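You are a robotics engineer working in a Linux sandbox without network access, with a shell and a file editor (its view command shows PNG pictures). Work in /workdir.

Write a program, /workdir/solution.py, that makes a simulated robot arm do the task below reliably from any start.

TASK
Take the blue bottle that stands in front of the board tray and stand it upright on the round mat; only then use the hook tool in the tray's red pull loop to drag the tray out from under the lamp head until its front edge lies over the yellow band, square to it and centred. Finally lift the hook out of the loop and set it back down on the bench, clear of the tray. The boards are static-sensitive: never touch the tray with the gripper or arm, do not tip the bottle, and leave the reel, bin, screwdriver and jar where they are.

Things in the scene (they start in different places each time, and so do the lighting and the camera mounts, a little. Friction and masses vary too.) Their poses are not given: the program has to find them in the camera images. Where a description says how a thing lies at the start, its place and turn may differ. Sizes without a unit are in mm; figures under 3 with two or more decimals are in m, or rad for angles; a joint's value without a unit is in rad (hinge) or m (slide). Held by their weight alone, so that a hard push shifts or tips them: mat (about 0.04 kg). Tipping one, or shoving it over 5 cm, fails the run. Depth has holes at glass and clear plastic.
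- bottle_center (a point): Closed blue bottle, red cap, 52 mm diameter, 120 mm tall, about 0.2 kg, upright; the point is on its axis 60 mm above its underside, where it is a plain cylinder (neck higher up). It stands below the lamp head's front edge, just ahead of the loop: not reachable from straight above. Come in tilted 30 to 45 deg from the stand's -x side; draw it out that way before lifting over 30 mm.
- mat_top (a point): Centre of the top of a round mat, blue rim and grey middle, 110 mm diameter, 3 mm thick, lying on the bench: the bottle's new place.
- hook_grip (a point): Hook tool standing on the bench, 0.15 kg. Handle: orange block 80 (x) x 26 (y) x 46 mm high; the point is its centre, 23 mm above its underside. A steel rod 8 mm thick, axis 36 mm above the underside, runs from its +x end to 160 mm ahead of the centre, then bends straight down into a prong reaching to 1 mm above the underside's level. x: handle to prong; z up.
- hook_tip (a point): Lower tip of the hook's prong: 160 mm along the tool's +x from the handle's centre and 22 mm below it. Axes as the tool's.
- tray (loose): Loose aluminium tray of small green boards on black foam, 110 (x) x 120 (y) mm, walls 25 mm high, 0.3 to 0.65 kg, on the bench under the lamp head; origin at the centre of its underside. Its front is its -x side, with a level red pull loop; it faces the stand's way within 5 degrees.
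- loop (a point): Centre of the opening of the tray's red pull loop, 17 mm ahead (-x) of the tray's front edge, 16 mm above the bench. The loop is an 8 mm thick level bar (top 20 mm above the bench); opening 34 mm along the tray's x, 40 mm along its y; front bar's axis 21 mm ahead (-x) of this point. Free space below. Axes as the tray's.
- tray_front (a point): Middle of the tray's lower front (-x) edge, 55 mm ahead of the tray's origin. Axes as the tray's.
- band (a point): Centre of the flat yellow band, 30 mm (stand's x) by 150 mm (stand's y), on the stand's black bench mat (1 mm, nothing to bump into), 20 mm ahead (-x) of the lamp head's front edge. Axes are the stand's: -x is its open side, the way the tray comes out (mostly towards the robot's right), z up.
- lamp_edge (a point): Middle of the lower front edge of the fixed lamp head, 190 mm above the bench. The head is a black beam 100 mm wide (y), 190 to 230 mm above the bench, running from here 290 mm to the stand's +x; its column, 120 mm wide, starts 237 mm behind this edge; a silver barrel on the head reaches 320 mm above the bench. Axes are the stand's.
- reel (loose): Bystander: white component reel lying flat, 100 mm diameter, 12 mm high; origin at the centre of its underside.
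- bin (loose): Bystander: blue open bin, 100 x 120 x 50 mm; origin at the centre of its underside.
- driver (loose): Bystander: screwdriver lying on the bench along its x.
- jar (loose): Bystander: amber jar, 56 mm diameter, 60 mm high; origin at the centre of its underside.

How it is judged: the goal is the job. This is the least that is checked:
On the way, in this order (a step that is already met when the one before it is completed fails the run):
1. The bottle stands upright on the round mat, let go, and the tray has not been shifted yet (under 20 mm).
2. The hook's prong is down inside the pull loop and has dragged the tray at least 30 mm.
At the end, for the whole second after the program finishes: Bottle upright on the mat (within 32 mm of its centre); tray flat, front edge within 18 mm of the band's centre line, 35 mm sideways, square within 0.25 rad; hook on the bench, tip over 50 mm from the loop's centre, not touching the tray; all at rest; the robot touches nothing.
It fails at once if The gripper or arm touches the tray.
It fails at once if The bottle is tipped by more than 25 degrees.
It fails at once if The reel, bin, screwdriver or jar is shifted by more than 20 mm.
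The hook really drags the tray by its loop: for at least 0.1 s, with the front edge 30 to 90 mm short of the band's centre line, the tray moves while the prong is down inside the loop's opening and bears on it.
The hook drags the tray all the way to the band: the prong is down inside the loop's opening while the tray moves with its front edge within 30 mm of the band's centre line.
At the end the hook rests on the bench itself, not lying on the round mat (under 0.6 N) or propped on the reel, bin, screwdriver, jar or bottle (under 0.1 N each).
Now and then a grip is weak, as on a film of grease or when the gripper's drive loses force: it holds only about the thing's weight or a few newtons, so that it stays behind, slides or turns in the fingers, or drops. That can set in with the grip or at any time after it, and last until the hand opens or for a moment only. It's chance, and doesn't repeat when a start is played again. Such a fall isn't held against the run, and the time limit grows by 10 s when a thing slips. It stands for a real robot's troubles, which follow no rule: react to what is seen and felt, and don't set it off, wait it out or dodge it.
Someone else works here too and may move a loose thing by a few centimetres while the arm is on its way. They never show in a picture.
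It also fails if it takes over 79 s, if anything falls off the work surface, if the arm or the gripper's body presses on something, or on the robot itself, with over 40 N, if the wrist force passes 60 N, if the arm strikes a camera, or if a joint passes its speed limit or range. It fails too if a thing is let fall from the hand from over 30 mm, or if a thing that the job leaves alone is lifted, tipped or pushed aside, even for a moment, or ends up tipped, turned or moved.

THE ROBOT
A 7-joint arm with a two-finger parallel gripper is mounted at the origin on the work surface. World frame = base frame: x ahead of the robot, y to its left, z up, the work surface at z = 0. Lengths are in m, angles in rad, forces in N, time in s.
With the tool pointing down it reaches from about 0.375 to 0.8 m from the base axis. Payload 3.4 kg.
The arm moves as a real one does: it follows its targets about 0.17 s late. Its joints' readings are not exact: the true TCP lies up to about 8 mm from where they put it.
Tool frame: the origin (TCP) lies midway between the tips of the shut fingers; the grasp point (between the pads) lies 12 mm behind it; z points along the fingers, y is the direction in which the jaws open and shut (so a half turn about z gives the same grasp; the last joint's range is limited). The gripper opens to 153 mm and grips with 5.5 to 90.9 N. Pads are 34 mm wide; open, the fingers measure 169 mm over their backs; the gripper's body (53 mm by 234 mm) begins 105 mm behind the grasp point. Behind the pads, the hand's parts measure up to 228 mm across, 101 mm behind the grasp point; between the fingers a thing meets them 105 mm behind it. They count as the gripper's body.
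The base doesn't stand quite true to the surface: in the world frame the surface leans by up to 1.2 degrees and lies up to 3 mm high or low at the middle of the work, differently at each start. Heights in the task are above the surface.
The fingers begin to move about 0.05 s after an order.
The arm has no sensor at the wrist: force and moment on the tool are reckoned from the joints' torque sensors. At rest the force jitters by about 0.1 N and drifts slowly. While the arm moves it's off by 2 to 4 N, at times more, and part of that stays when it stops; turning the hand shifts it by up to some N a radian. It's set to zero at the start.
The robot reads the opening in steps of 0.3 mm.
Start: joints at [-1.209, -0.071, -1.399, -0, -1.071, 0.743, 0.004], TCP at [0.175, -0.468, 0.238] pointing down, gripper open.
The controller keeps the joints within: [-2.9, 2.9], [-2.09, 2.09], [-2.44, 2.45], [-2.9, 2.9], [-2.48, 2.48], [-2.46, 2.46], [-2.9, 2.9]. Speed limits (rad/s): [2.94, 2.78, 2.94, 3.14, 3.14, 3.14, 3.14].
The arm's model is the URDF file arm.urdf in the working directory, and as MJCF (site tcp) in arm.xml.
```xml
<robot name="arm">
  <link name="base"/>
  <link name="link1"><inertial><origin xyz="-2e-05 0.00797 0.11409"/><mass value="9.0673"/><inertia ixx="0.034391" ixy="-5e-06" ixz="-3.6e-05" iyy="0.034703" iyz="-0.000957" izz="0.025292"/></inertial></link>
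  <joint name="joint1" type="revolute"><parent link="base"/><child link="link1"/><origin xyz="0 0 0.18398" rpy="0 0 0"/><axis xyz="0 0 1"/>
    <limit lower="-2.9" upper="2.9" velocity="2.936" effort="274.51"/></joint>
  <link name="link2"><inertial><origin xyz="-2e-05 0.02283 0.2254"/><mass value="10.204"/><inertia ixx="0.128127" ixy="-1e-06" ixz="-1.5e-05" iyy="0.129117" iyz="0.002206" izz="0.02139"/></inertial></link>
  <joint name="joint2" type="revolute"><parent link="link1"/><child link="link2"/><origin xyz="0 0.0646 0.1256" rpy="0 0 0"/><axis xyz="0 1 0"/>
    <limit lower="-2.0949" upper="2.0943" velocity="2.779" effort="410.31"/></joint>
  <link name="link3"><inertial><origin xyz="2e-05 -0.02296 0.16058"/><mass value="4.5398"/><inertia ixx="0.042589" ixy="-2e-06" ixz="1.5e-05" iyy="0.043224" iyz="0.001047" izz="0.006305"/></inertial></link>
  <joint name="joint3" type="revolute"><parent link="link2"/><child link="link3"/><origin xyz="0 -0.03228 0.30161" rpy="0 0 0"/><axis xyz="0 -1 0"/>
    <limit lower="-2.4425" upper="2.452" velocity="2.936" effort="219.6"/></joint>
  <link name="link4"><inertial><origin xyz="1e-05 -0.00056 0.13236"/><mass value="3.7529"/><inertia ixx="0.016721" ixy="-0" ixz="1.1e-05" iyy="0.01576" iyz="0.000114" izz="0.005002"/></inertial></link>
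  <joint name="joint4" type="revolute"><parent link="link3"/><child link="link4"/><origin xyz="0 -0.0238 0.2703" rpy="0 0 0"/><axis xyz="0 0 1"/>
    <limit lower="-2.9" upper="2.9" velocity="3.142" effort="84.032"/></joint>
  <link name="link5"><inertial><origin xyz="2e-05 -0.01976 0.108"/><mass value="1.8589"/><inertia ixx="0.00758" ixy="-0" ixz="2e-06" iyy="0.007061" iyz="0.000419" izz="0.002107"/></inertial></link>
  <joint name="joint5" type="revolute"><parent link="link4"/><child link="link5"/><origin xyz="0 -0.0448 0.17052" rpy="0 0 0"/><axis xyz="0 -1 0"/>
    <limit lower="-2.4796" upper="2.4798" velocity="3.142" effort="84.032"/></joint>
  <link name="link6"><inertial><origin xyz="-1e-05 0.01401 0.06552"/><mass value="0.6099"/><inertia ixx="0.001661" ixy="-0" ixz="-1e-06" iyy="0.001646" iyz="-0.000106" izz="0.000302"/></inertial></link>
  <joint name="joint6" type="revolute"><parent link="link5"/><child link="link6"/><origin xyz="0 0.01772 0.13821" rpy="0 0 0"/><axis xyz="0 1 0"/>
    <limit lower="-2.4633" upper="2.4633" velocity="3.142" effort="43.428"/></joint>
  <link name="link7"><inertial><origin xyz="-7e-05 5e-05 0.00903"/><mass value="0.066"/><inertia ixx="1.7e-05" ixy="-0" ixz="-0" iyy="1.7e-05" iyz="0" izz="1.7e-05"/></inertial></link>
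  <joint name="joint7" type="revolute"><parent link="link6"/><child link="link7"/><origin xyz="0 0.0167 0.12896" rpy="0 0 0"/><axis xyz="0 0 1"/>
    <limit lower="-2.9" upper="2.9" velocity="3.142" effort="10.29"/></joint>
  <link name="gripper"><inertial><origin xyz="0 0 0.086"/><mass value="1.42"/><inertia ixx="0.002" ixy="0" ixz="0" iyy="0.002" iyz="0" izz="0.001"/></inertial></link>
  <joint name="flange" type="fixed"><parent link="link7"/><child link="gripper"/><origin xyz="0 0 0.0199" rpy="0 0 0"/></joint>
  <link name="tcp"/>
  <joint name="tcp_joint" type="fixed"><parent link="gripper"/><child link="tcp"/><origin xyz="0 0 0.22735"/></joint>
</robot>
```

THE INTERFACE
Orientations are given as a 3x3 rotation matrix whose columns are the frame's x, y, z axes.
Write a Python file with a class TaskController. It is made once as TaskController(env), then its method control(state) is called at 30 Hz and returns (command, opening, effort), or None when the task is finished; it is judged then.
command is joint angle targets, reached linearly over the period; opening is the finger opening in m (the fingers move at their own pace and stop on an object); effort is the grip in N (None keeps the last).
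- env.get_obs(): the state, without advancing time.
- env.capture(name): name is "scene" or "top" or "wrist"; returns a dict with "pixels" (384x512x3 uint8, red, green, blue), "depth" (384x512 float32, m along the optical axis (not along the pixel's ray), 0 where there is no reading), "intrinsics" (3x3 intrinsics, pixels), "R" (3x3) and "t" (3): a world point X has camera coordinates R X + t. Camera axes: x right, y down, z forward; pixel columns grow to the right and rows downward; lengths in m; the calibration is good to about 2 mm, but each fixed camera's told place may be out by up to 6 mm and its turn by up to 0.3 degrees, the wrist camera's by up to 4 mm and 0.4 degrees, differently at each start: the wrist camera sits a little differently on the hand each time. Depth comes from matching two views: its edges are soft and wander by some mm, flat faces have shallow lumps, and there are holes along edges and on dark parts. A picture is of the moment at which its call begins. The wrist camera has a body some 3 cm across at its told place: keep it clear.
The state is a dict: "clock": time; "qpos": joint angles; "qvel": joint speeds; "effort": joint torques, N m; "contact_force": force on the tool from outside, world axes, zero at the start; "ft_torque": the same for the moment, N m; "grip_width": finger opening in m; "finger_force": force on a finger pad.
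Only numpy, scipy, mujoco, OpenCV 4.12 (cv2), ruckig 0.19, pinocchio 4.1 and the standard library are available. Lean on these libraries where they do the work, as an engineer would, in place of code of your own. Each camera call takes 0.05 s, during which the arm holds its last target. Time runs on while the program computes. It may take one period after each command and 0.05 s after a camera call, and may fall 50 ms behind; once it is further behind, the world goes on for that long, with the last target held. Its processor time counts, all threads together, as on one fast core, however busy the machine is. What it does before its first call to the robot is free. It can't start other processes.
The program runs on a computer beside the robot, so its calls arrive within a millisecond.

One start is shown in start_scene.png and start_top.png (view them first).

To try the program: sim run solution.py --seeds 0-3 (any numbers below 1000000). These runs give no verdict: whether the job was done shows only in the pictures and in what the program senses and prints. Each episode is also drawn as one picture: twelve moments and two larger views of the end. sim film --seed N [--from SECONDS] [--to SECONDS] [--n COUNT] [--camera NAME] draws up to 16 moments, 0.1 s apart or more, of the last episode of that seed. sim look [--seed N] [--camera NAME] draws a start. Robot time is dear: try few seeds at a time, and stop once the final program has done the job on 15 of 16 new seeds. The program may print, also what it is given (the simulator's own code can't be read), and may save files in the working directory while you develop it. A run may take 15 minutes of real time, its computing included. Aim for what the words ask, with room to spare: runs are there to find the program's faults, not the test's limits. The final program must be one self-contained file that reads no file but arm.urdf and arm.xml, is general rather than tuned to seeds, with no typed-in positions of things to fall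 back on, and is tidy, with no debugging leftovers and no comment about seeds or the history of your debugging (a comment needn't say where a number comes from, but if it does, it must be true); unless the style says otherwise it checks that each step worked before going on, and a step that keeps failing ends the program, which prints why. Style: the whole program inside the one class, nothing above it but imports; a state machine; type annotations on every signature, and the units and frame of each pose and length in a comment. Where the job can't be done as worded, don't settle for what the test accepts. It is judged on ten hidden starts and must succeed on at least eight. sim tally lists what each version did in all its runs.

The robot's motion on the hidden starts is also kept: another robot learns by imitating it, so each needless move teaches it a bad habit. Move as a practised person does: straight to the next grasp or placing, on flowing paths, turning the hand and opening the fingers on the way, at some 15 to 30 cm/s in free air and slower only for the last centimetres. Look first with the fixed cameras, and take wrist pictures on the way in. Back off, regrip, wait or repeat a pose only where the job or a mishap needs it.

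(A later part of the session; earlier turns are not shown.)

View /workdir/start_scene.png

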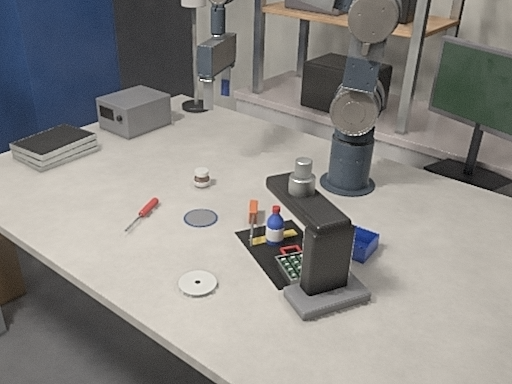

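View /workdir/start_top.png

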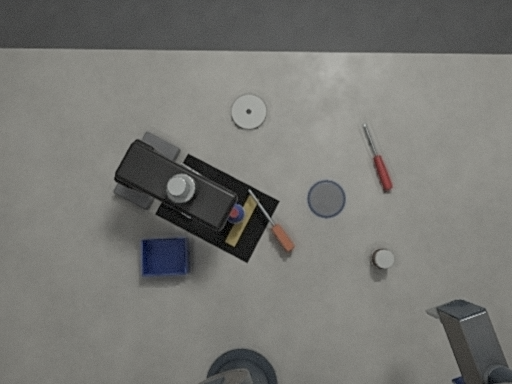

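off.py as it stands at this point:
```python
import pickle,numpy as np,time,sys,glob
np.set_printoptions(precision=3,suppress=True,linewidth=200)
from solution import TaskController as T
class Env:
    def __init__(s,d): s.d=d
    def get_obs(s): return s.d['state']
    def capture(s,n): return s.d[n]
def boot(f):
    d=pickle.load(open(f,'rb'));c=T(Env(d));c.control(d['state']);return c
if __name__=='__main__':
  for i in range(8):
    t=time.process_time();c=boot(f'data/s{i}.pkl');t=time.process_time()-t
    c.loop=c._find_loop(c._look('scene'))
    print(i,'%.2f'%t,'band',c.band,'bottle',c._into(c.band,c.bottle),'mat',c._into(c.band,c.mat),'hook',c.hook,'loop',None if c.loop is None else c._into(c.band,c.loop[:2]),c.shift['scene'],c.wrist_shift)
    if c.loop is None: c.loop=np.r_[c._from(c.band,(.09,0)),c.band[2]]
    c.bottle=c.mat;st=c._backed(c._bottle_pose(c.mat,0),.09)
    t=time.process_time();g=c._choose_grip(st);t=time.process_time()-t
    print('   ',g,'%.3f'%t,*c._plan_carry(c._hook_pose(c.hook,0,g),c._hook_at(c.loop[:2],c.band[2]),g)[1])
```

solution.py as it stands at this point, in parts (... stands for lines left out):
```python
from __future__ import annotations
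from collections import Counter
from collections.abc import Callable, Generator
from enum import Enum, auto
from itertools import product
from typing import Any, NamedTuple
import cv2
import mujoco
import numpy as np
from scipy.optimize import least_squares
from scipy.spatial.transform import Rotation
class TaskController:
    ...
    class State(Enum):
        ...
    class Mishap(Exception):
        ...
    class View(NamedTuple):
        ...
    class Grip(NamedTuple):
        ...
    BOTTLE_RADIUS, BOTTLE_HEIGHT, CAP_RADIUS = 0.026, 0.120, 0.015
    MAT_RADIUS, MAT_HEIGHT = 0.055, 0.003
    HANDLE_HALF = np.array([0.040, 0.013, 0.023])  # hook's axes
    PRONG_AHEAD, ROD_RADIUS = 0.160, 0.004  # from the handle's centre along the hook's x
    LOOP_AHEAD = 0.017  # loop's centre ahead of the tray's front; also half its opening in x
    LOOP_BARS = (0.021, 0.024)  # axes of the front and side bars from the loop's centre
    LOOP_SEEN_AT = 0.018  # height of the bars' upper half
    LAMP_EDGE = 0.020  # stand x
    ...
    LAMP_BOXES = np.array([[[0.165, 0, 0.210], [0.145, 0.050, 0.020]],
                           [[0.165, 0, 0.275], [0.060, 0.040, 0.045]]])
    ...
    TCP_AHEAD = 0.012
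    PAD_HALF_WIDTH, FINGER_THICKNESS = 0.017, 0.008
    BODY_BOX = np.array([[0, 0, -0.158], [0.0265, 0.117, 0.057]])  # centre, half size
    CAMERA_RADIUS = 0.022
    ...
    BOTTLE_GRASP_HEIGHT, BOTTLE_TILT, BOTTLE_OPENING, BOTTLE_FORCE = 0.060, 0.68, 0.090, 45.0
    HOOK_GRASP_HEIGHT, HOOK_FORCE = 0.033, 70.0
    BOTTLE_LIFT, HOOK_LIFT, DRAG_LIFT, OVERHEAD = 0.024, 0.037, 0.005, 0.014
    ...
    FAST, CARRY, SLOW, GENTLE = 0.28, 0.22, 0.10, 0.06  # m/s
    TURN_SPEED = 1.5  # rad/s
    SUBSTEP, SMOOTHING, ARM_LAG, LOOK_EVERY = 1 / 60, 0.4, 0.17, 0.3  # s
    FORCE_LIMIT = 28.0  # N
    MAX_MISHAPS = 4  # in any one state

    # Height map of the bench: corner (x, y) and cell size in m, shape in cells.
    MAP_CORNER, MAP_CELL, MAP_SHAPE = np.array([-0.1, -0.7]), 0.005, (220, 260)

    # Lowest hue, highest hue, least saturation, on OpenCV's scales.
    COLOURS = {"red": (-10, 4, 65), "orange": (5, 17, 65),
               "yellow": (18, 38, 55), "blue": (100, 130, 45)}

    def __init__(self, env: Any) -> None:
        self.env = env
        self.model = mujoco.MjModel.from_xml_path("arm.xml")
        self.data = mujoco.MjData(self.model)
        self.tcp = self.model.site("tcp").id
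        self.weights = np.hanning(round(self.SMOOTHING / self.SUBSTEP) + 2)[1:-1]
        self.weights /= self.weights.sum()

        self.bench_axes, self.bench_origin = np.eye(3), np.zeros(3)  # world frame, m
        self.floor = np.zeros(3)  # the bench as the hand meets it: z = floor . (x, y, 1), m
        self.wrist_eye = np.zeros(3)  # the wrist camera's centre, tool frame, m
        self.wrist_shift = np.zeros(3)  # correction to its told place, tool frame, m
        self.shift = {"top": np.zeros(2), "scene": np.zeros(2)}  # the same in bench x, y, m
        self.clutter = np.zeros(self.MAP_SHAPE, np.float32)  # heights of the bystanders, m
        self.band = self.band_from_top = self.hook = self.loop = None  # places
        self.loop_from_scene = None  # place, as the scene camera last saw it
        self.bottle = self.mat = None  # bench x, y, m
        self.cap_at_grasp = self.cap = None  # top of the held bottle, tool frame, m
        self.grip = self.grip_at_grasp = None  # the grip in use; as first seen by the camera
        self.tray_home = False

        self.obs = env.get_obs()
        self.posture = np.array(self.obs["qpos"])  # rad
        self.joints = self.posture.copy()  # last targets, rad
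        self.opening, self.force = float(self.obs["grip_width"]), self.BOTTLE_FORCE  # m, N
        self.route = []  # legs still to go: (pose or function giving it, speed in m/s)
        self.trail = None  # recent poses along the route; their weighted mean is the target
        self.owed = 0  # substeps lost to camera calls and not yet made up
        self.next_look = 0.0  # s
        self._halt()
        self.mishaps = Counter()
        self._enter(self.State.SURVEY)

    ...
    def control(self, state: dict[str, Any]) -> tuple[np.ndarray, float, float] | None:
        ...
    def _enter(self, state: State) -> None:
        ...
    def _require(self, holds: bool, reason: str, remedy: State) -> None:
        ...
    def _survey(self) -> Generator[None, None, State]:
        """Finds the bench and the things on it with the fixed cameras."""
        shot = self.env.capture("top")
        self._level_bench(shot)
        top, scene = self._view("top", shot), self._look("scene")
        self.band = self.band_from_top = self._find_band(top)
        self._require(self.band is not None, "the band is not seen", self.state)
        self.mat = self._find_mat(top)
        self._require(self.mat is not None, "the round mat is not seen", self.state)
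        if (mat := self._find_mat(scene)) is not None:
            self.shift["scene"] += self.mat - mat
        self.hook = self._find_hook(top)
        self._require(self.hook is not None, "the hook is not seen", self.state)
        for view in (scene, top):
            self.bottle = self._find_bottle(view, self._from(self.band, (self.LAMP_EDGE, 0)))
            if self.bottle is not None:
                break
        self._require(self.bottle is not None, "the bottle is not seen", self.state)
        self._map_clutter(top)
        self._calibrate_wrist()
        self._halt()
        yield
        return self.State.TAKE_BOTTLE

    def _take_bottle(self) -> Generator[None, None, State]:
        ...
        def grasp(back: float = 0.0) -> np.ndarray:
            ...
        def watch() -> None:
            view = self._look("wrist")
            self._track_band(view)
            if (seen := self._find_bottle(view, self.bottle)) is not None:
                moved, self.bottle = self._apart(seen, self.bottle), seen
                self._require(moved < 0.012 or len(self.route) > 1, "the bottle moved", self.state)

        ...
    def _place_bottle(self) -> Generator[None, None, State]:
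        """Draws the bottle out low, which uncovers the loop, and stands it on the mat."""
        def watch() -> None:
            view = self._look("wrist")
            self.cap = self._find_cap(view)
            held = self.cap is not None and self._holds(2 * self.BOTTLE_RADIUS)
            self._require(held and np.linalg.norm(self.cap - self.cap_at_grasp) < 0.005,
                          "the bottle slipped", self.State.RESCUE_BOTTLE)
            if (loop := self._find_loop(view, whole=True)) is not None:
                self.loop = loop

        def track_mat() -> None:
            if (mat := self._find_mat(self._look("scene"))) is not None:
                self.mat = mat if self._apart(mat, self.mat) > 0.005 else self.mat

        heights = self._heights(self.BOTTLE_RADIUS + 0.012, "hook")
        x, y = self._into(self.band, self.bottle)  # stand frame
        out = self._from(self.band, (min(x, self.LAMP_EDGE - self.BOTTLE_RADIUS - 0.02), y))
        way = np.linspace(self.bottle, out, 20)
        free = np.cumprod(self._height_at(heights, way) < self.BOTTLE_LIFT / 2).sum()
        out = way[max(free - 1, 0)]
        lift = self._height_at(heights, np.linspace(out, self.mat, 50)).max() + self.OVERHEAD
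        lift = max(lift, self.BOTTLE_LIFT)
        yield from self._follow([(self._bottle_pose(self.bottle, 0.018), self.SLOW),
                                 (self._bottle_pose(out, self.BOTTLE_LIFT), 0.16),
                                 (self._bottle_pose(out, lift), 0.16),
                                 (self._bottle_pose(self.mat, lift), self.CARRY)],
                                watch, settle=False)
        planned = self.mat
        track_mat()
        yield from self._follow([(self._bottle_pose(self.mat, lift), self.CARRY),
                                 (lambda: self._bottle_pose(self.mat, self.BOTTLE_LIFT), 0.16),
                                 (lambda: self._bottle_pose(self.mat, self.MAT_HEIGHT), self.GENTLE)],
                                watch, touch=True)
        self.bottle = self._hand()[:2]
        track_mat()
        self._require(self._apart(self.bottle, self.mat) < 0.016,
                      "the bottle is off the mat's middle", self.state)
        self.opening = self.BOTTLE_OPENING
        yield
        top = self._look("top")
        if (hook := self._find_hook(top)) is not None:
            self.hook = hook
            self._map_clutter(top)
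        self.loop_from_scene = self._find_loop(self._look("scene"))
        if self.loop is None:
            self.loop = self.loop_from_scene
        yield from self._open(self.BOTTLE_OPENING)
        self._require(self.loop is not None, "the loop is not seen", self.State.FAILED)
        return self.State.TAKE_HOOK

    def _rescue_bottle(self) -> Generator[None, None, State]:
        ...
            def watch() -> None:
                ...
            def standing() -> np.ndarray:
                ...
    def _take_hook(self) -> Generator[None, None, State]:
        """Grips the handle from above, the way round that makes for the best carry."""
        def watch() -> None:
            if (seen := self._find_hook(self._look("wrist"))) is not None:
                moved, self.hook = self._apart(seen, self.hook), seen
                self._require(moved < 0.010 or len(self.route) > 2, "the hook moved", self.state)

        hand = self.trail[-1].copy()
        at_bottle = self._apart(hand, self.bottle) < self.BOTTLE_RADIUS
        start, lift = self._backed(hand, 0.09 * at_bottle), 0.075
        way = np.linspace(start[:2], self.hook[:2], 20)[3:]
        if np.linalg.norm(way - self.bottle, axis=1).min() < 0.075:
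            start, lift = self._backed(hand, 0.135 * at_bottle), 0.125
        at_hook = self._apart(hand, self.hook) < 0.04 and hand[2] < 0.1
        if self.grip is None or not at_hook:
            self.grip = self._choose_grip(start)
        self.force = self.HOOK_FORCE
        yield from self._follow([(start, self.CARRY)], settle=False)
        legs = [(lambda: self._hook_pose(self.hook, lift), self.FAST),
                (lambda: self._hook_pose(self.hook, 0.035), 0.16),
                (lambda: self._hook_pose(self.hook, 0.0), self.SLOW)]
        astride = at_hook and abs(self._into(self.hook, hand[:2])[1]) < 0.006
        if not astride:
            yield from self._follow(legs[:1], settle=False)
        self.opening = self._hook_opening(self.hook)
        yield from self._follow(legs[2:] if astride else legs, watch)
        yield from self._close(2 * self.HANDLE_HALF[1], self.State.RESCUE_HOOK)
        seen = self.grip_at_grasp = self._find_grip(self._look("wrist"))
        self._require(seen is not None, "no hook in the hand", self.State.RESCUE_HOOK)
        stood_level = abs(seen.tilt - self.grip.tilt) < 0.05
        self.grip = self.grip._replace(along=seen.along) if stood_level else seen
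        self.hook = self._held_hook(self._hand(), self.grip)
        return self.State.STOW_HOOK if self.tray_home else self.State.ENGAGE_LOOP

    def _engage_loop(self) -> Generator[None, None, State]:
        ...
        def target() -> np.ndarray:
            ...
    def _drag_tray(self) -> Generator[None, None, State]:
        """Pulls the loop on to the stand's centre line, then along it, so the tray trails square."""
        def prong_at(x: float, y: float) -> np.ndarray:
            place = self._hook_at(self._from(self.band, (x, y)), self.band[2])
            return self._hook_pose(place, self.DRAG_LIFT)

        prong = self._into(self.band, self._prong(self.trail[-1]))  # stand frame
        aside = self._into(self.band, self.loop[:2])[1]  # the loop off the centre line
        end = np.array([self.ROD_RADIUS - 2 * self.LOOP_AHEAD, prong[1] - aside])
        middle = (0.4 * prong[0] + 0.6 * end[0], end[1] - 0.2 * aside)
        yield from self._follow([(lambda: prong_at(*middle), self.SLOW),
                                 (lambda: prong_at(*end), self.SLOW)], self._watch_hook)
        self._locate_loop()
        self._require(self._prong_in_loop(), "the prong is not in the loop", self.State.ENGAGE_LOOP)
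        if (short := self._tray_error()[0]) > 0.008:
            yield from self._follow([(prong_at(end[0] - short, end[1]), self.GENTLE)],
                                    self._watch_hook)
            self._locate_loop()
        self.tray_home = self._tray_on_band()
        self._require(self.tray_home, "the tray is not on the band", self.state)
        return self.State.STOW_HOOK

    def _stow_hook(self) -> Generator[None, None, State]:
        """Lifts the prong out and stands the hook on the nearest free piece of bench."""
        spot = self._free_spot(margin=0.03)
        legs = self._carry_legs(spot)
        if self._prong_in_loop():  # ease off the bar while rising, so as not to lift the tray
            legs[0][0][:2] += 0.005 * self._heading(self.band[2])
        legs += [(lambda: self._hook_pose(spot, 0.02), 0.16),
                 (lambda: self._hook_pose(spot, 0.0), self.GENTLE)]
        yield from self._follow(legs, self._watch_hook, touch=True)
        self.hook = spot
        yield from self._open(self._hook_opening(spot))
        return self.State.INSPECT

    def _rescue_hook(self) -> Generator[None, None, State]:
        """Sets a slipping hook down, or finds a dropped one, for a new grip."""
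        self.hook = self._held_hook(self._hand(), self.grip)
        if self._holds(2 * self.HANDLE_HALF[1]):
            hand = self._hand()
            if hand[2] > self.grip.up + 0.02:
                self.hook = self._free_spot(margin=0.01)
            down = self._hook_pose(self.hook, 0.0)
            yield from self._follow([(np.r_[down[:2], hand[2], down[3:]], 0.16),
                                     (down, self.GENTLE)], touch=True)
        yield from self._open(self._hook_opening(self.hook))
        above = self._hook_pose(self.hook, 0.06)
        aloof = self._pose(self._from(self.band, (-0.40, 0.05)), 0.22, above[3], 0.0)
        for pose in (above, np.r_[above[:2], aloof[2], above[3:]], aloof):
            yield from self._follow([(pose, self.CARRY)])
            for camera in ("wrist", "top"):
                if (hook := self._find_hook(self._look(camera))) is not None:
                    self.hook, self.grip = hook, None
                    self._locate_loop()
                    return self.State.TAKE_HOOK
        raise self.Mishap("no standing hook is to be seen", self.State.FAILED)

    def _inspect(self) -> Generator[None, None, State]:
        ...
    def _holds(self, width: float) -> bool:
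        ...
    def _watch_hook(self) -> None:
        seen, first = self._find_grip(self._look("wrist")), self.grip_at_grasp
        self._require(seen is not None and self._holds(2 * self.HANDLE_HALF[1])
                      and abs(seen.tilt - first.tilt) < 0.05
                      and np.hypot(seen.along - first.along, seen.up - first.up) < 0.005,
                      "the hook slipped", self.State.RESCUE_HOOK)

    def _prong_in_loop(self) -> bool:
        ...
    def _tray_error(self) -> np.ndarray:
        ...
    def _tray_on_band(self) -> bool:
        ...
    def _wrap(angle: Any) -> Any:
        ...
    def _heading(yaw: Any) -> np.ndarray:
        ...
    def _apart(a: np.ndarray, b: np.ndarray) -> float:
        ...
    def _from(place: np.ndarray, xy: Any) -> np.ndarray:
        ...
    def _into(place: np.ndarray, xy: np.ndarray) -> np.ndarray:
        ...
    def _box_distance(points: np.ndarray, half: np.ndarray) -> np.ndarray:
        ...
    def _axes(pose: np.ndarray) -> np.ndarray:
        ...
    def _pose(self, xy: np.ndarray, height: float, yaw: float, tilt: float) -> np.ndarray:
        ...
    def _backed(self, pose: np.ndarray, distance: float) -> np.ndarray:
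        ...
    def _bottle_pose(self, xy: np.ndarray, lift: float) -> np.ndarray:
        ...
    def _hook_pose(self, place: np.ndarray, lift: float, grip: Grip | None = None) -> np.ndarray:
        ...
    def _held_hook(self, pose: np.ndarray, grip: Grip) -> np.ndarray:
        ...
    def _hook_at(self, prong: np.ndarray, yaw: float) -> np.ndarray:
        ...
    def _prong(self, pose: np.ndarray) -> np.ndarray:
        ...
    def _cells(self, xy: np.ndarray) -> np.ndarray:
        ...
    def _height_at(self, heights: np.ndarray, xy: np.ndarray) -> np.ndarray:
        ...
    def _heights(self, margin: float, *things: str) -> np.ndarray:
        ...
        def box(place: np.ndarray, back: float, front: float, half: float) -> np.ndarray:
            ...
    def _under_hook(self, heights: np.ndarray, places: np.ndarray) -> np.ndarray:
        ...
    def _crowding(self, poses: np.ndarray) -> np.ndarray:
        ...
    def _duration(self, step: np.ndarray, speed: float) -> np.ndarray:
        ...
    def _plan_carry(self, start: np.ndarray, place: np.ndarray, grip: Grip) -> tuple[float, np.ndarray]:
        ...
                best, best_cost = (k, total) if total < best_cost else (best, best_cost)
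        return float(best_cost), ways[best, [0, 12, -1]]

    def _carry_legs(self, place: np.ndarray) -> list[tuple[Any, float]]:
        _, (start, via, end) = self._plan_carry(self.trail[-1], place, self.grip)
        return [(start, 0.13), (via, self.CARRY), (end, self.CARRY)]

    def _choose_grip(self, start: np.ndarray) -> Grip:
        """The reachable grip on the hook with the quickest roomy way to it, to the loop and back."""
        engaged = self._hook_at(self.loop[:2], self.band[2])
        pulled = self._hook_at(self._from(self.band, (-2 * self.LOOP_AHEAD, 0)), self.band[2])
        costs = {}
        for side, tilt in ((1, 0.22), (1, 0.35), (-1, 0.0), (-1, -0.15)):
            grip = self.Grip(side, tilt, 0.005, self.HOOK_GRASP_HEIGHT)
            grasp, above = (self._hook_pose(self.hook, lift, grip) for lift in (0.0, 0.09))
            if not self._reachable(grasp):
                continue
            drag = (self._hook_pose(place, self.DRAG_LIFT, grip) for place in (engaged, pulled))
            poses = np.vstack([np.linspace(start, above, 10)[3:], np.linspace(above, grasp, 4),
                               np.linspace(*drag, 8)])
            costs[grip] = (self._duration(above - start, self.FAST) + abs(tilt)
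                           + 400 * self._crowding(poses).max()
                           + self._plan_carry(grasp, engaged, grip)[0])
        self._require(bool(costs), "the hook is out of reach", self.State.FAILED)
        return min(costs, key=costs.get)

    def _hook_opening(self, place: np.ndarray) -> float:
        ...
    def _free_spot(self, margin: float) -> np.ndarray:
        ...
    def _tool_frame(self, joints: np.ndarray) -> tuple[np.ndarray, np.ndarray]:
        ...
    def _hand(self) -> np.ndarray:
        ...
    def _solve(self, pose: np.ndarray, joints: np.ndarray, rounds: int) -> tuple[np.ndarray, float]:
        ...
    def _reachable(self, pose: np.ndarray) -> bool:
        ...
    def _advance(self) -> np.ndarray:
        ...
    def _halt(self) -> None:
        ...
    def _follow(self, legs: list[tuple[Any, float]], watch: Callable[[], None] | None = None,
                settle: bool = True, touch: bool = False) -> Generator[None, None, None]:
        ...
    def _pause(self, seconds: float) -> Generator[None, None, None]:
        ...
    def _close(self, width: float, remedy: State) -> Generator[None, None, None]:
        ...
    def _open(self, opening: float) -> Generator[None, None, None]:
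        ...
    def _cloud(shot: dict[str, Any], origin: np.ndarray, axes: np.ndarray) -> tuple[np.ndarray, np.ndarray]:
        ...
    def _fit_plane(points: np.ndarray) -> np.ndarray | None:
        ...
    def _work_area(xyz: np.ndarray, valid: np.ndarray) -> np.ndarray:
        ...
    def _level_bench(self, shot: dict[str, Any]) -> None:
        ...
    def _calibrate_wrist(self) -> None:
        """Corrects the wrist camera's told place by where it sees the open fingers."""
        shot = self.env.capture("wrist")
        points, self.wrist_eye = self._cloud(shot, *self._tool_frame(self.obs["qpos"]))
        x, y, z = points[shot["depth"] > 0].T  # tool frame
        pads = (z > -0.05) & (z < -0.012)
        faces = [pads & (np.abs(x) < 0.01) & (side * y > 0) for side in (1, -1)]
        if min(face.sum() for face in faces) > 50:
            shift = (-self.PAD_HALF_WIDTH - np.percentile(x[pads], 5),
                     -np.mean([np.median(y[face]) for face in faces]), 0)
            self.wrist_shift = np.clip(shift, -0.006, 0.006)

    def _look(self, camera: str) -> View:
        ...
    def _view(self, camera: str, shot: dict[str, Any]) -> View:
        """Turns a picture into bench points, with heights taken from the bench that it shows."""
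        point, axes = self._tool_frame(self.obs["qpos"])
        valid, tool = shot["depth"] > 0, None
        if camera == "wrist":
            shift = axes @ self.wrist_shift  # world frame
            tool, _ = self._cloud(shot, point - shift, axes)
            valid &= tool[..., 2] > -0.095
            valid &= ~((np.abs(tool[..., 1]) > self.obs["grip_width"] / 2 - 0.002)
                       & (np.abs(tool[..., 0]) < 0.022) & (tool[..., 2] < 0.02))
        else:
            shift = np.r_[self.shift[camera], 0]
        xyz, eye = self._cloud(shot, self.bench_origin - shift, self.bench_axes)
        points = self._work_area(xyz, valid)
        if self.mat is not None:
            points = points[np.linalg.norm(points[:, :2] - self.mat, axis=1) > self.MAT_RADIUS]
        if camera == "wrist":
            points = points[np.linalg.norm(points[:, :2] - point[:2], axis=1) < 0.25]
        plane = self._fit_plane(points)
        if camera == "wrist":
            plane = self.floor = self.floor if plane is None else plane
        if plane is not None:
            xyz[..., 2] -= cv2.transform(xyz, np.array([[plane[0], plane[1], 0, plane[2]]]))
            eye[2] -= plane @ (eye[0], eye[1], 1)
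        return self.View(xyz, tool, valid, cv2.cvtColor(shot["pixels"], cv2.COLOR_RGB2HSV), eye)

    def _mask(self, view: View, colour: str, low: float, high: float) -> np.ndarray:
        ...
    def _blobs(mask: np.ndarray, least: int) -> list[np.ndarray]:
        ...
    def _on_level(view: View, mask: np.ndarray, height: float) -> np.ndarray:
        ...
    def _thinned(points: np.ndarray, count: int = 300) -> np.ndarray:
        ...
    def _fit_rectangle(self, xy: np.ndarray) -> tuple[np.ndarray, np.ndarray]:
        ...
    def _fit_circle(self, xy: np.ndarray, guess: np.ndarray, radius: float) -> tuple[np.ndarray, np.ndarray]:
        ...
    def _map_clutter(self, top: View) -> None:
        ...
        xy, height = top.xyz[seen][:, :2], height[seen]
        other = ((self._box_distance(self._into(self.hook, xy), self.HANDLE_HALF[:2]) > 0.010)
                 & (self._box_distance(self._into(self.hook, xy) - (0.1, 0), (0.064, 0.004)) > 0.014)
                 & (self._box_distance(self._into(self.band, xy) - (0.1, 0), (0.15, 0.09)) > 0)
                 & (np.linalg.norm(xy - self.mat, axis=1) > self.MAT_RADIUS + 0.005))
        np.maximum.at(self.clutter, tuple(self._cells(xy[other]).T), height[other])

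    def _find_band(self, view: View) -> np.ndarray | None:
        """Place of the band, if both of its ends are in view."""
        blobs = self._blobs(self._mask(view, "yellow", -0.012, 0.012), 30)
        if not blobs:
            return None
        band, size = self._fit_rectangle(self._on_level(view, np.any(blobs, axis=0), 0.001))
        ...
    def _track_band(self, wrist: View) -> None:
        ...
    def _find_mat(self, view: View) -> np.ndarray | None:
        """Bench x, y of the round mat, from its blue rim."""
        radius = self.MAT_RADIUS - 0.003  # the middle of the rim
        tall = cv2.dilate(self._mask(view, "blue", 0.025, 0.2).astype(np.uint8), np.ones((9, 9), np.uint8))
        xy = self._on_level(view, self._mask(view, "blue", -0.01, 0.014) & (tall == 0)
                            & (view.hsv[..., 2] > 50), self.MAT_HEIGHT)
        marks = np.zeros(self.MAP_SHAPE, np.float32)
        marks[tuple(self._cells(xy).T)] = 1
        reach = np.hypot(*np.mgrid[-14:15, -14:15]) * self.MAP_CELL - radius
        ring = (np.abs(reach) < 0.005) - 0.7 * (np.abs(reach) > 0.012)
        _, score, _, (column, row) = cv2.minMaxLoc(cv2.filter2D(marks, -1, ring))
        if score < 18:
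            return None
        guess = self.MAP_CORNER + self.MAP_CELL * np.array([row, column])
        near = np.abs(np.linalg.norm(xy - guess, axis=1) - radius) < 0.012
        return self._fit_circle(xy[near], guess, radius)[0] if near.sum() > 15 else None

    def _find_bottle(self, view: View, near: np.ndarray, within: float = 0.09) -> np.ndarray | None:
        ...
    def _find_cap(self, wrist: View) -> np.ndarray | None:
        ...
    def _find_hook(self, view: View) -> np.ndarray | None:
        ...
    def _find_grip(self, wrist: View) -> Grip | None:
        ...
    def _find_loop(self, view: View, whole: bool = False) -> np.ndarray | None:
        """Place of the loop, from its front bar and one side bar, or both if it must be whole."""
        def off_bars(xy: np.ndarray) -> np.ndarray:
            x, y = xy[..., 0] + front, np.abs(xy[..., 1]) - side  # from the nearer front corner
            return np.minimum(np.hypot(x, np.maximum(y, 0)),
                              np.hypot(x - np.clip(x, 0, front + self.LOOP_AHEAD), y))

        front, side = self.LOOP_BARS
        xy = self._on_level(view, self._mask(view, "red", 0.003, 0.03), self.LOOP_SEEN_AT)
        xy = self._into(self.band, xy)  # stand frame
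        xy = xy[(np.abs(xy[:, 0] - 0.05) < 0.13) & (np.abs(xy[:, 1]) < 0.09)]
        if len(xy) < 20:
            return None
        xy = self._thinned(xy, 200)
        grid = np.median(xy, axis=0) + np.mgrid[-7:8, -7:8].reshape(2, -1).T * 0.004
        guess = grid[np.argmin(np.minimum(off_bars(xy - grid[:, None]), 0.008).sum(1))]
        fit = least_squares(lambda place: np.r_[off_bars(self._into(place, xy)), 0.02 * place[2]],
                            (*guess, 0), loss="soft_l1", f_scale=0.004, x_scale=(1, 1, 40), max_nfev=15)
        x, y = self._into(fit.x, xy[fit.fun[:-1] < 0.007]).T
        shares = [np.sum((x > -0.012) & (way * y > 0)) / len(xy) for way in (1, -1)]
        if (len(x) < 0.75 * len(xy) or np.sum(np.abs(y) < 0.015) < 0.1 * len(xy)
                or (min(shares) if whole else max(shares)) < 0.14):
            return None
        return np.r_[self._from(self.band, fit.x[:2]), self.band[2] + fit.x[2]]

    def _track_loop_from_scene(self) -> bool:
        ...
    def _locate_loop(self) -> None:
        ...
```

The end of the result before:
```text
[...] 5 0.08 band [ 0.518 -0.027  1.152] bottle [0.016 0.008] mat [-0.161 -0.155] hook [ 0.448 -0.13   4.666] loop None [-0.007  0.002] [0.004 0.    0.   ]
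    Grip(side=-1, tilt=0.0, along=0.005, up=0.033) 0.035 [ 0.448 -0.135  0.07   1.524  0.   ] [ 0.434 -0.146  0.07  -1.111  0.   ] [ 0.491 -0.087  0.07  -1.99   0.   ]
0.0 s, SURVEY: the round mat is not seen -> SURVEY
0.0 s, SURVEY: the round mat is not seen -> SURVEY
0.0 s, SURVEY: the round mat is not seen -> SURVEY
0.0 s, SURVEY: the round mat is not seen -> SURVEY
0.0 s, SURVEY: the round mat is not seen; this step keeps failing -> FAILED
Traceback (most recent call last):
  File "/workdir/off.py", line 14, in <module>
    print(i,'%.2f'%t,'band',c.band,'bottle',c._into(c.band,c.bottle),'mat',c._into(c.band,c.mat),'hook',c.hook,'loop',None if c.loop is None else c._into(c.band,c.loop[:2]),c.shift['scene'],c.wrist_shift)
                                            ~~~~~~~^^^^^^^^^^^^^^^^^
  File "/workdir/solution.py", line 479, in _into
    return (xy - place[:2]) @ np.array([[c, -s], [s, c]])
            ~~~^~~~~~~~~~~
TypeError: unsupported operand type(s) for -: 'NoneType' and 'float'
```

```bash
cd /workdir; cat > v4.py <<'E'
from off import *
import cv2
T.MAX_MISHAPS=0
rows=[]
for i,(a,b),(e,f),(g,h) in ((2,(323,181),(193,220),(278,238)),(4,(323,173),(178,230),(258,256)),(5,(323,175),(189,221),(272,247)),(6,(253,202),(246,235),(330,262))):
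    d=pickle.load(open(f'data/s{i}.pkl','rb'));r=[]
    for n,u,v in (('top',a,b),('scene',e,f),('scene',g,h)):
        im=d[n]['pixels'][v-25:v+25,u-25:u+25];hsv=cv2.cvtColor(im,cv2.COLOR_RGB2HSV)
        r+=[im[...,::-1],cv2.applyColorMap(np.clip(hsv[...,1].astype(int)*2,0,255).astype('u1'),cv2.COLORMAP_TURBO)]
        k=hsv[...,1]>np.percentile(hsv[...,1],94);print(i,n,np.percentile(hsv[k],[10,50,90],axis=0).T.tolist())
    rows.append(np.hstack(r))
cv2.imwrite('pics/a.png',cv2.resize(np.vstack(rows),None,fx=5,fy=5,interpolation=0))
E
python3 v4.py
```

View /workdir/pics/a.png

```text
2 top [[107.3, 109.0, 110.0], [50.0, 57.5, 66.0], [53.0, 60.0, 70.70000000000002]]
2 scene [[3.0, 111.0, 114.0], [24.0, 36.0, 69.20000000000002], [65.0, 114.0, 192.0]]
2 scene [[0.0, 21.0, 116.0], [128.0, 168.0, 255.0], [5.0, 27.0, 83.0]]
4 top [[108.0, 109.0, 111.0], [37.0, 42.0, 48.0], [80.0, 92.0, 104.0]]
4 scene [[7.800000000000001, 115.0, 120.0], [21.0, 26.0, 36.0], [88.0, 118.0, 205.0]]
4 scene [[0.0, 20.0, 26.5], [91.0, 103.0, 166.0], [18.5, 61.0, 182.0]]
5 top [[109.0, 109.0, 111.0], [56.0, 62.5, 69.0], [61.0, 68.0, 77.0]]
5 scene [[112.0, 113.0, 114.0], [29.0, 41.0, 63.900000000000006], [80.0, 113.0, 141.0]]
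5 scene [[0.0, 22.0, 118.20000000000002], [147.8, 171.0, 255.0], [11.8, 37.0, 111.80000000000007]]
6 top [[107.0, 108.0, 110.0], [32.0, 35.0, 40.0], [57.5, 63.0, 71.0]]
6 scene [[13.0, 115.0, 120.0], [15.0, 18.0, 28.0], [59.0, 85.0, 158.0]]
6 scene [[1.0, 3.0, 23.0], [90.6, 109.0, 171.60000000000002], [10.0, 74.0, 193.0]]
```

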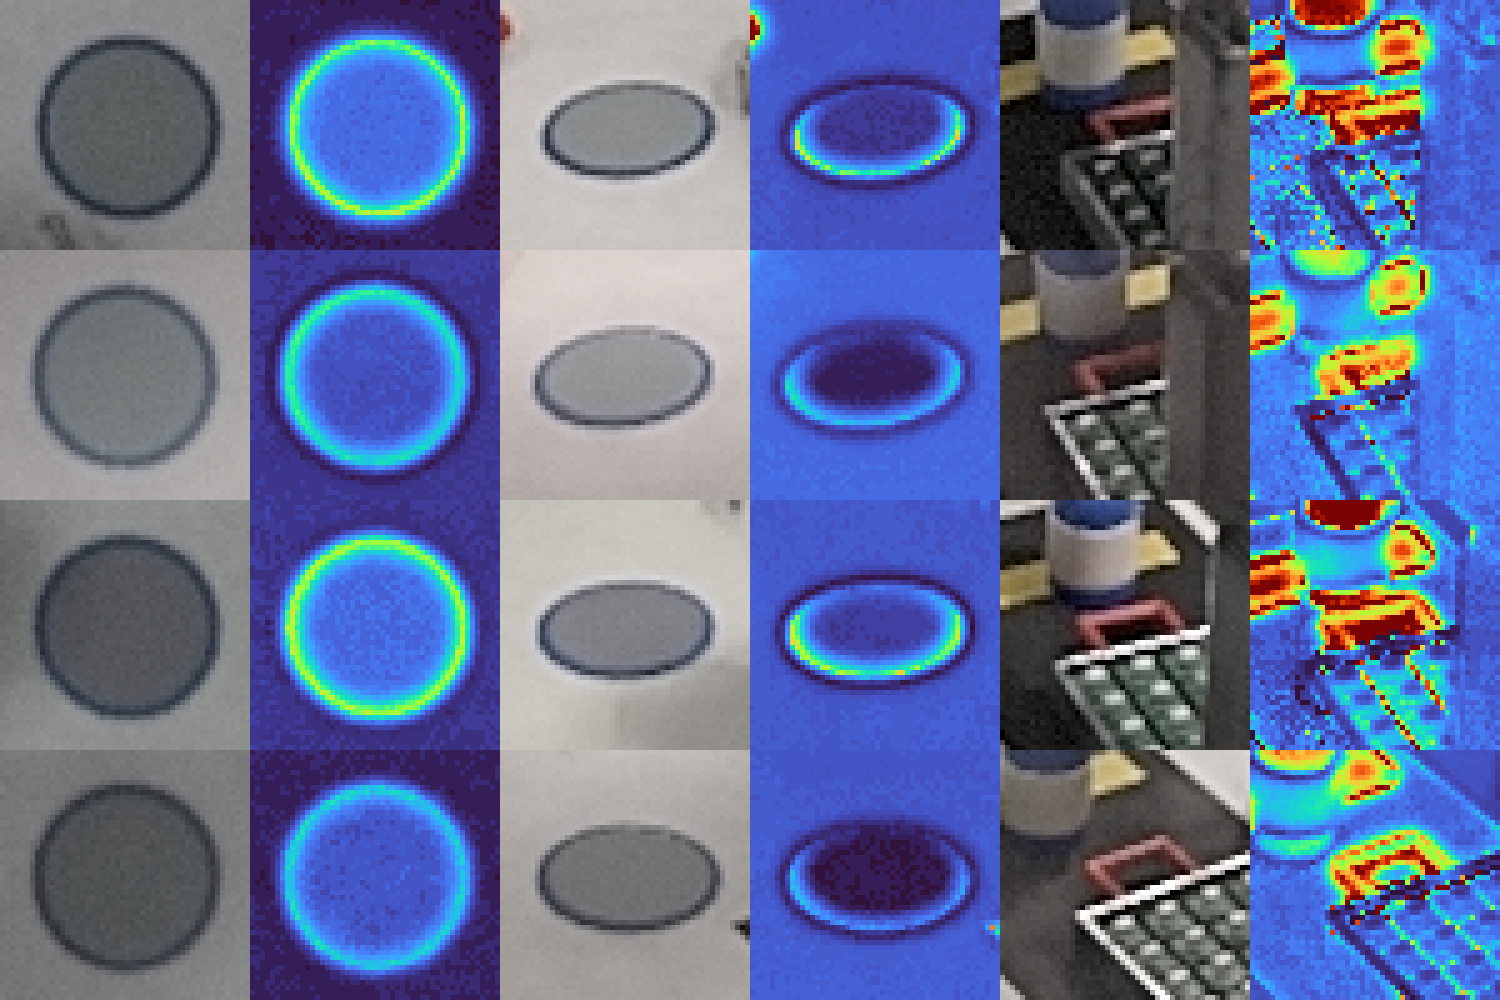

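```bash
cd /workdir; cat > ed.py <<'E'
def sub(*pairs):
    s=open('/workdir/solution.py').read()
    for a,b in pairs:
        assert s.count(a)==1,(s.count(a),a)
        s=s.replace(a,b)
    open('/workdir/solution.py','w').write(s)
def func(name,new):
    import re
    s=open('/workdir/solution.py').read()
    i=s.index('    def '+name+'(')
    m=re.compile(r'\n\n    (def |@|# ---)').search(s,i)
    s=s[:i]+new.strip('\n')+(s[m.start():] if m else '\n')
    open('/workdir/solution.py','w').write(s)
E
cat > e1.py <<'E'
from ed import *
sub(('''        tall = cv2.dilate(self._mask(view, "blue", 0.025, 0.2).astype(np.uint8), np.ones((9, 9), np.uint8))
        xy = self._on_level(view, self._mask(view, "blue", -0.01, 0.014) & (tall == 0)
                            & (view.hsv[..., 2] > 50), self.MAT_HEIGHT)
''','''        window, value = np.ones((5, 5), np.uint8), view.hsv[..., 2]
        tall = cv2.dilate((view.valid & (view.xyz[..., 2] > 0.025)).astype(np.uint8), window)
        rim = (self._mask(view, "bluish", -0.01, 0.014) & (tall == 0)
               & (value < 0.75 * cv2.dilate(value, window)))
        xy = self._on_level(view, rim, self.MAT_HEIGHT)
'''),
('''"blue": (100, 130, 45)}''','''"blue": (100, 130, 45), "bluish": (98, 125, 22)}'''),
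('''        if score < 18:
''','''        if score < 25:
'''),
('''        return self.View(xyz, tool, valid, cv2.cvtColor(shot["pixels"], cv2.COLOR_RGB2HSV), eye)
''','''        if camera not in self.white:
            bench = valid & (np.abs(xyz[..., 2]) < 0.01)
            self.white[camera] = np.median(shot["pixels"][bench][::20], axis=0)
        pixels = cv2.transform(shot["pixels"], np.diag(self.white[camera].mean() / self.white[camera]))
        return self.View(xyz, tool, valid, cv2.cvtColor(pixels, cv2.COLOR_RGB2HSV), eye)
'''),
('''        self.clutter = np.zeros(''','''        self.white = {}  # the bench's red, green and blue in each camera's first picture
        self.clutter = np.zeros('''),
('''            self.wrist_shift = np.clip(shift, -0.006, 0.006)
''','''            self.wrist_shift = np.clip(shift, -0.006, 0.006)
        self.white["wrist"] = np.median(shot["pixels"][points[..., 2] > 0.05][::20], axis=0)
'''),
('''        xy = self._on_level(view, self._mask(view, "red", 0.003, 0.03), self.LOOP_SEEN_AT)
        xy = self._into(self.band, xy)  # stand frame
        xy = xy[(np.abs(xy[:, 0] - 0.05) < 0.13) & (np.abs(xy[:, 1]) < 0.09)]
        if len(xy) < 20:
            return None
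        xy = self._thinned(xy, 200)
''','''        red = self._mask(view, "red", 0.003, 0.03)
        xy = self._into(self.band, self._on_level(view, red, self.LOOP_SEEN_AT))  # stand frame
        near = (np.abs(xy[:, 0] - 0.05) < 0.13) & (np.abs(xy[:, 1]) < 0.09)
        if near.sum() < 25:
            return None
        value = view.hsv[red][near, 2]  # red bleeds on to the dark mat, brightness does not
        xy = self._thinned(xy[near][value > 0.6 * np.percentile(value, 85)], 200)
'''),
('''        if (mat := self._find_mat(scene)) is not None:
            self.shift''','''        if (mat := self._find_mat(scene)) is not None and self._apart(mat, self.mat) < 0.03:
            self.shift'''),
('''        planned = self.mat
''',''),
('''self.mat = mat if self._apart(mat, self.mat) > 0.005 else self.mat''','''self.mat = mat if 0.005 < self._apart(mat, self.mat) < 0.1 else self.mat'''),
('(1, 0.22), (1, 0.35)','(1, 0.26), (1, 0.36)'),
('''                                    self._watch_hook)
            self._locate_loop()''','''                                    self._watch_hook)
            self._locate_loop()'''))
E
python3 e1.py; export OMP_NUM_THREADS=1 OPENBLAS_NUM_THREADS=1; sed 's/^        if score < 25:/        print("score",score)\n&/' solution.py > /tmp/solution.py; cp off.py /tmp/; python3 /tmp/off.py
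cat > wrap.txt <<'E'

import pickle, time, os
np.set_printoptions(precision=4,suppress=True,linewidth=200)
Base=TaskController
class Spy:
    def __init__(s,env): s.env=env; s.shots=[]; s.c=None
    def get_obs(s): return s.env.get_obs()
    def capture(s,n):
        o=s.env.get_obs(); x=s.env.capture(n); s.shots.append((n,o,x,s.c.state.name)); return x
class TaskController(Base):
    def __init__(s,env):
        s.spy=Spy(env); s.spy.c=s; s.log=[]; s.txt=[]; super().__init__(s.spy)
        for f in ('_find_band','_find_mat','_find_bottle','_find_cap','_find_hook','_find_grip','_find_loop','_choose_grip','_free_spot'):
            def w(*a,f=f,g=getattr(s,f),**k):
                r=g(*a,**k); s.txt.append(f"{s.obs['clock']:.2f} #{len(s.spy.shots)-1} {s.spy.shots[-1][0]} {f} {None if r is None else np.array(r)} floor {s.floor[:2]} {s.floor@(*s._hand()[:2],1):.4f}"); return r
            setattr(s,f,w)
    def _enter(s,st):
        s.txt.append(f"{s.obs['clock']:.2f} === {st.name} {s._hand()}"); super()._enter(st)
    def control(s,st):
        r=None
        try:
            t=time.process_time(); r=super().control(st); r=s.tamper(st,r)
            s.log.append((st,r,s.state.name,s._hand(),s.weights@s.trail,time.process_time()-t))
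            return r
        finally:
            if r is None:
                k="%.5f"%abs(s.spy.shots[0][2]['t'][0]); print('key',k)
                pickle.dump((s.log,s.spy.shots),open(f'data/r_{k}.pkl','wb')); open(f'data/r_{k}.txt','w').write('\n'.join(s.txt)+'\n')
    def tamper(s,st,r): return r
E
cat > dev.sh <<'E'
cat solution.py wrap.txt $2 > dev.py; sim run dev.py --seeds $1 | tee /tmp/out.txt
awk '/^seed/{s=$2;sub(":","",s)} /key/{system("mv data/r_"$2".pkl data/run"s".pkl; mv data/r_"$2".txt data/run"s".txt")}' /tmp/out.txt
E
```

```text
score 96.0
score 81.0
0 0.08 band [0.534 0.076 1.053] bottle [0.019 0.022] mat [-0.163 -0.219] hook [ 0.488 -0.203  1.99 ] loop [0.103 0.006] [ 0.01  -0.002] [-0.002  0.001  0.   ]
    Grip(side=1, tilt=0.26, along=0.005, up=0.033) 0.027 [ 0.486 -0.199  0.07   1.99   0.26 ] [ 0.494 -0.082  0.07   1.522  0.26 ] [0.503 0.034 0.07  1.053 0.26 ]
score 99.0
score 99.0
1 0.08 band [0.559 0.051 1.37 ] bottle [ 0.02  -0.018] mat [-0.211 -0.127] hook [ 0.446 -0.307  1.9  ] loop [0.096 0.002] [-0.008  0.007] [-0.001 -0.003  0.   ]
    Grip(side=-1, tilt=0.0, along=0.005, up=0.033) 0.025 [ 0.445 -0.302  0.07  -1.242  0.   ] [ 0.495 -0.154  0.07  -1.507  0.   ] [ 0.545 -0.006  0.07  -1.772  0.   ]
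score 106.0
score 67.0
2 0.08 band [ 0.492 -0.041  1.092] bottle [0.025 0.013] mat [-0.13  -0.185] hook [ 0.393 -0.259  0.408] loop None [ 0.005 -0.009] [-0.002  0.     0.   ]
    Grip(side=1, tilt=0.26, along=0.005, up=0.033) 0.024 [ 0.397 -0.257  0.07   0.408  0.26 ] [ 0.43  -0.178  0.07   0.75   0.26 ] [ 0.462 -0.098  0.07   1.092  0.26 ]
score 96.0
score 98.0
3 0.07 band [0.588 0.086 1.279] bottle [ 0.034 -0.007] mat [-0.159 -0.162] hook [ 0.516 -0.07   4.102] loop [0.093 0.003] [-0.005 -0.006] [ 0.001 -0.     0.   ]
    Grip(side=-1, tilt=0.0, along=0.005, up=0.033) 0.026 [ 0.514 -0.074  0.07   0.961  0.   ] [ 0.541 -0.024  0.07  -1.157  0.   ] [ 0.568  0.027  0.07  -1.862  0.   ]
score 99.0
score 73.0
4 0.07 band [ 0.55  -0.011  1.063] bottle [ 0.033 -0.001] mat [-0.145 -0.161] hook [ 0.424 -0.049  6.186] loop [0.1   0.002] [-0.007 -0.005] [ 0.002 -0.     0.   ]
    Grip(side=1, tilt=0.26, along=0.005, up=0.033) 0.013 [ 0.429 -0.049  0.07  -0.097  0.26 ] [ 0.475 -0.054  0.07   0.483  0.26 ] [ 0.522 -0.058  0.07   1.063  0.26 ]
score 99.0
score 90.0
5 0.07 band [ 0.518 -0.027  1.152] bottle [0.016 0.008] mat [-0.161 -0.155] hook [ 0.448 -0.13   4.666] loop None [-0.01  -0.001] [0.004 0.    0.   ]
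    Grip(side=-1, tilt=0.0, along=0.005, up=0.033) 0.034 [ 0.448 -0.135  0.07   1.524  0.   ] [ 0.434 -0.146  0.07  -1.111  0.   ] [ 0.491 -0.087  0.07  -1.99   0.   ]
score 103.0
score 60.0
6 0.07 band [0.462 0.141 1.174] bottle [ 0.03  -0.016] mat [-0.138 -0.131] hook [ 0.356 -0.309  1.274] loop [0.11  0.004] [-0.01  -0.003] [0.    0.001 0.   ]
    Grip(side=-1, tilt=0.0, along=0.005, up=0.033) 0.024 [ 0.358 -0.304  0.07  -1.868  0.   ] [ 0.399 -0.102  0.07  -1.917  0.   ] [ 0.441  0.101  0.07  -1.967  0.   ]
score 102.0
score 79.0
7 0.07 band [0.531 0.008 1.14 ] bottle [0.029 0.01 ] mat [-0.203 -0.176] hook [ 0.467 -0.162  4.302] loop [0.097 0.005] [ 0.005 -0.005] [ 0.001 -0.002  0.   ]
    Grip(side=-1, tilt=0.0, along=0.005, up=0.033) 0.028 [ 0.465 -0.167  0.07   1.161  0.   ] [ 0.484 -0.105  0.07  -1.211  0.   ] [ 0.502 -0.043  0.07  -2.002  0.   ]
```

```bash
cd /workdir; sed -i 's/if score < 25:/if score < 35:/' solution.py; bash dev.sh 0; cat data/run0.txt; ls pics
```

```text
seed 0: stopped at 17.13 s: the program stopped with an error, or used up its computing time (17.13 s)
  peaks (forces smoothed over 0.04 s; joint_speed as a share of its limit): {'wrist_N': 8.47, 'joint_speed': 0.42}
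  printed:
    Traceback (most recent call last):
      File "/workdir/dev.py", line 1095, in control
        pickle.dump((s.log,s.spy.shots),open(f'data/r_{k}.pkl','wb')); open(f'data/r_{k}.txt','w').write('\n'.join(s.txt)+'\n')
        ~~~~~~~~~~~^^^^^^^^^^^^^^^^^^^^^^^^^^^^^^^^^^^^^^^^^^^^^^^^^^
    OSError: [Errno 27] File too large
    Done: bottle 5 mm from the mat's centre, tray front (6, -9) mm and 0.03 rad from the band, prong 76 mm from the loop.
    key 0.05433
seed 0 drawn, picture: /workdir/pics/film_9_0.png
1 run
a.png
all_scene.png
all_top.png
b.png
c.png
film_9_0.png
look_1.png
mv: cannot stat 'data/r_0.05433.txt': No such file or directory
cat: data/run0.txt: No such file or directory
```

View /workdir/pics/film_9_0.png

```bash
cd /workdir; ls -la data; df -h . | tail -1; wc -l solution.py
```

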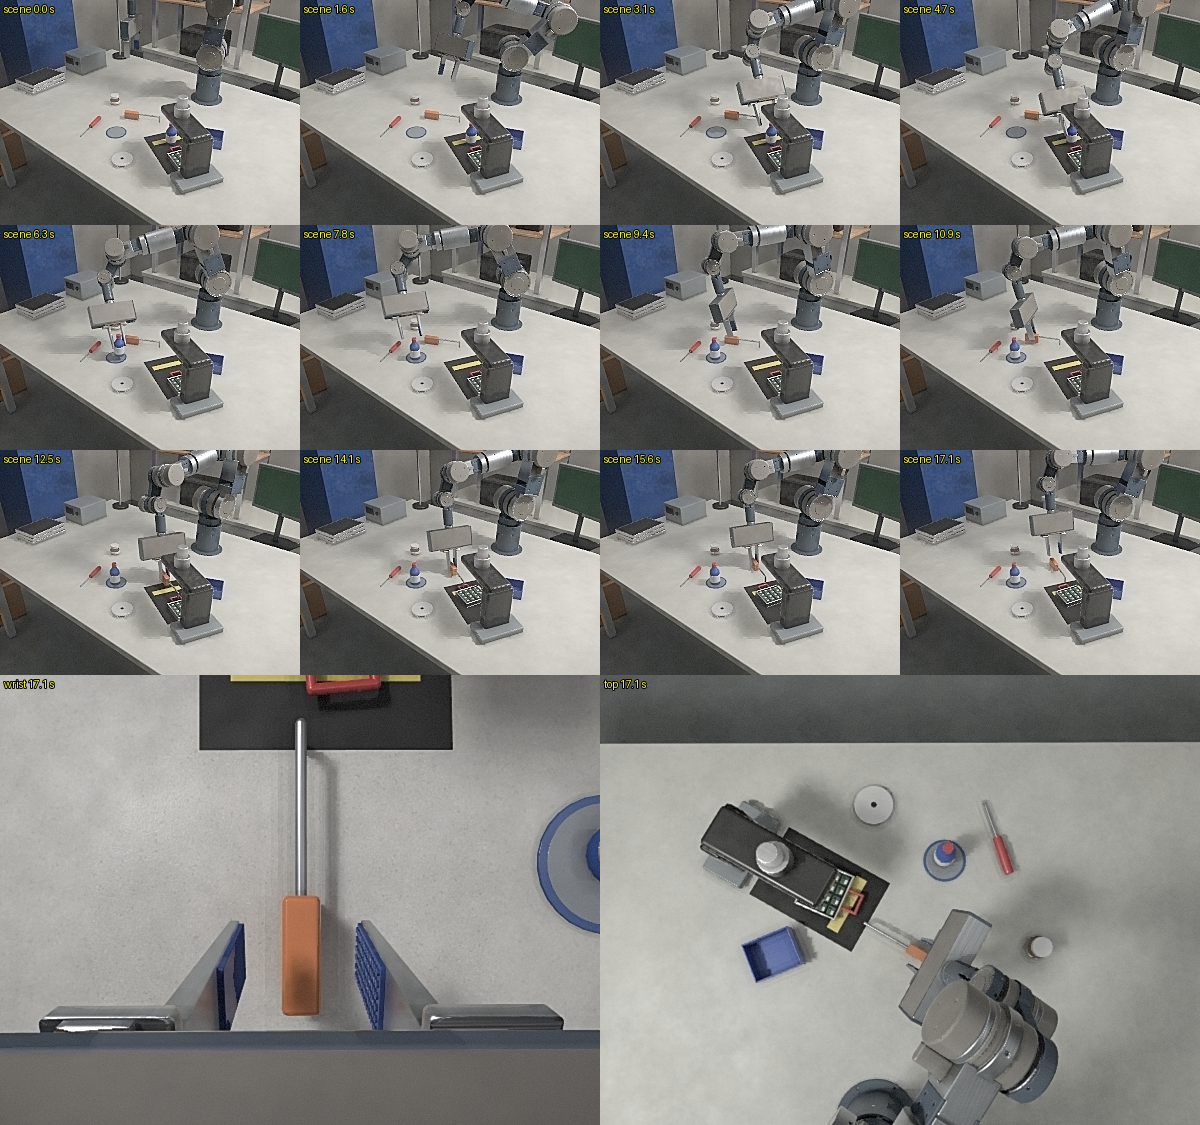

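```text
total 97832
drwxr-xr-x 2 agent agent     4096 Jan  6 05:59 .
drwxr-xr-x 4 agent agent     4096 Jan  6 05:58 ..
-rw-r--r-- 1 agent agent 67108864 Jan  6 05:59 run0.pkl
-rw-r--r-- 1 agent agent  4130612 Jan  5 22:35 s0.pkl
-rw-r--r-- 1 agent agent  4130612 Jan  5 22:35 s1.pkl
-rw-r--r-- 1 agent agent  4130612 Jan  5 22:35 s2.pkl
-rw-r--r-- 1 agent agent  4130612 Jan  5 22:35 s3.pkl
-rw-r--r-- 1 agent agent  4130612 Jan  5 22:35 s4.pkl
-rw-r--r-- 1 agent agent  4130612 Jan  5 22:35 s5.pkl
-rw-r--r-- 1 agent agent  4130612 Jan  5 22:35 s6.pkl
-rw-r--r-- 1 agent agent  4130612 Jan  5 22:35 s7.pkl
/dev/vda        252G  1.8G   80G   3% /
1067 solution.py
```

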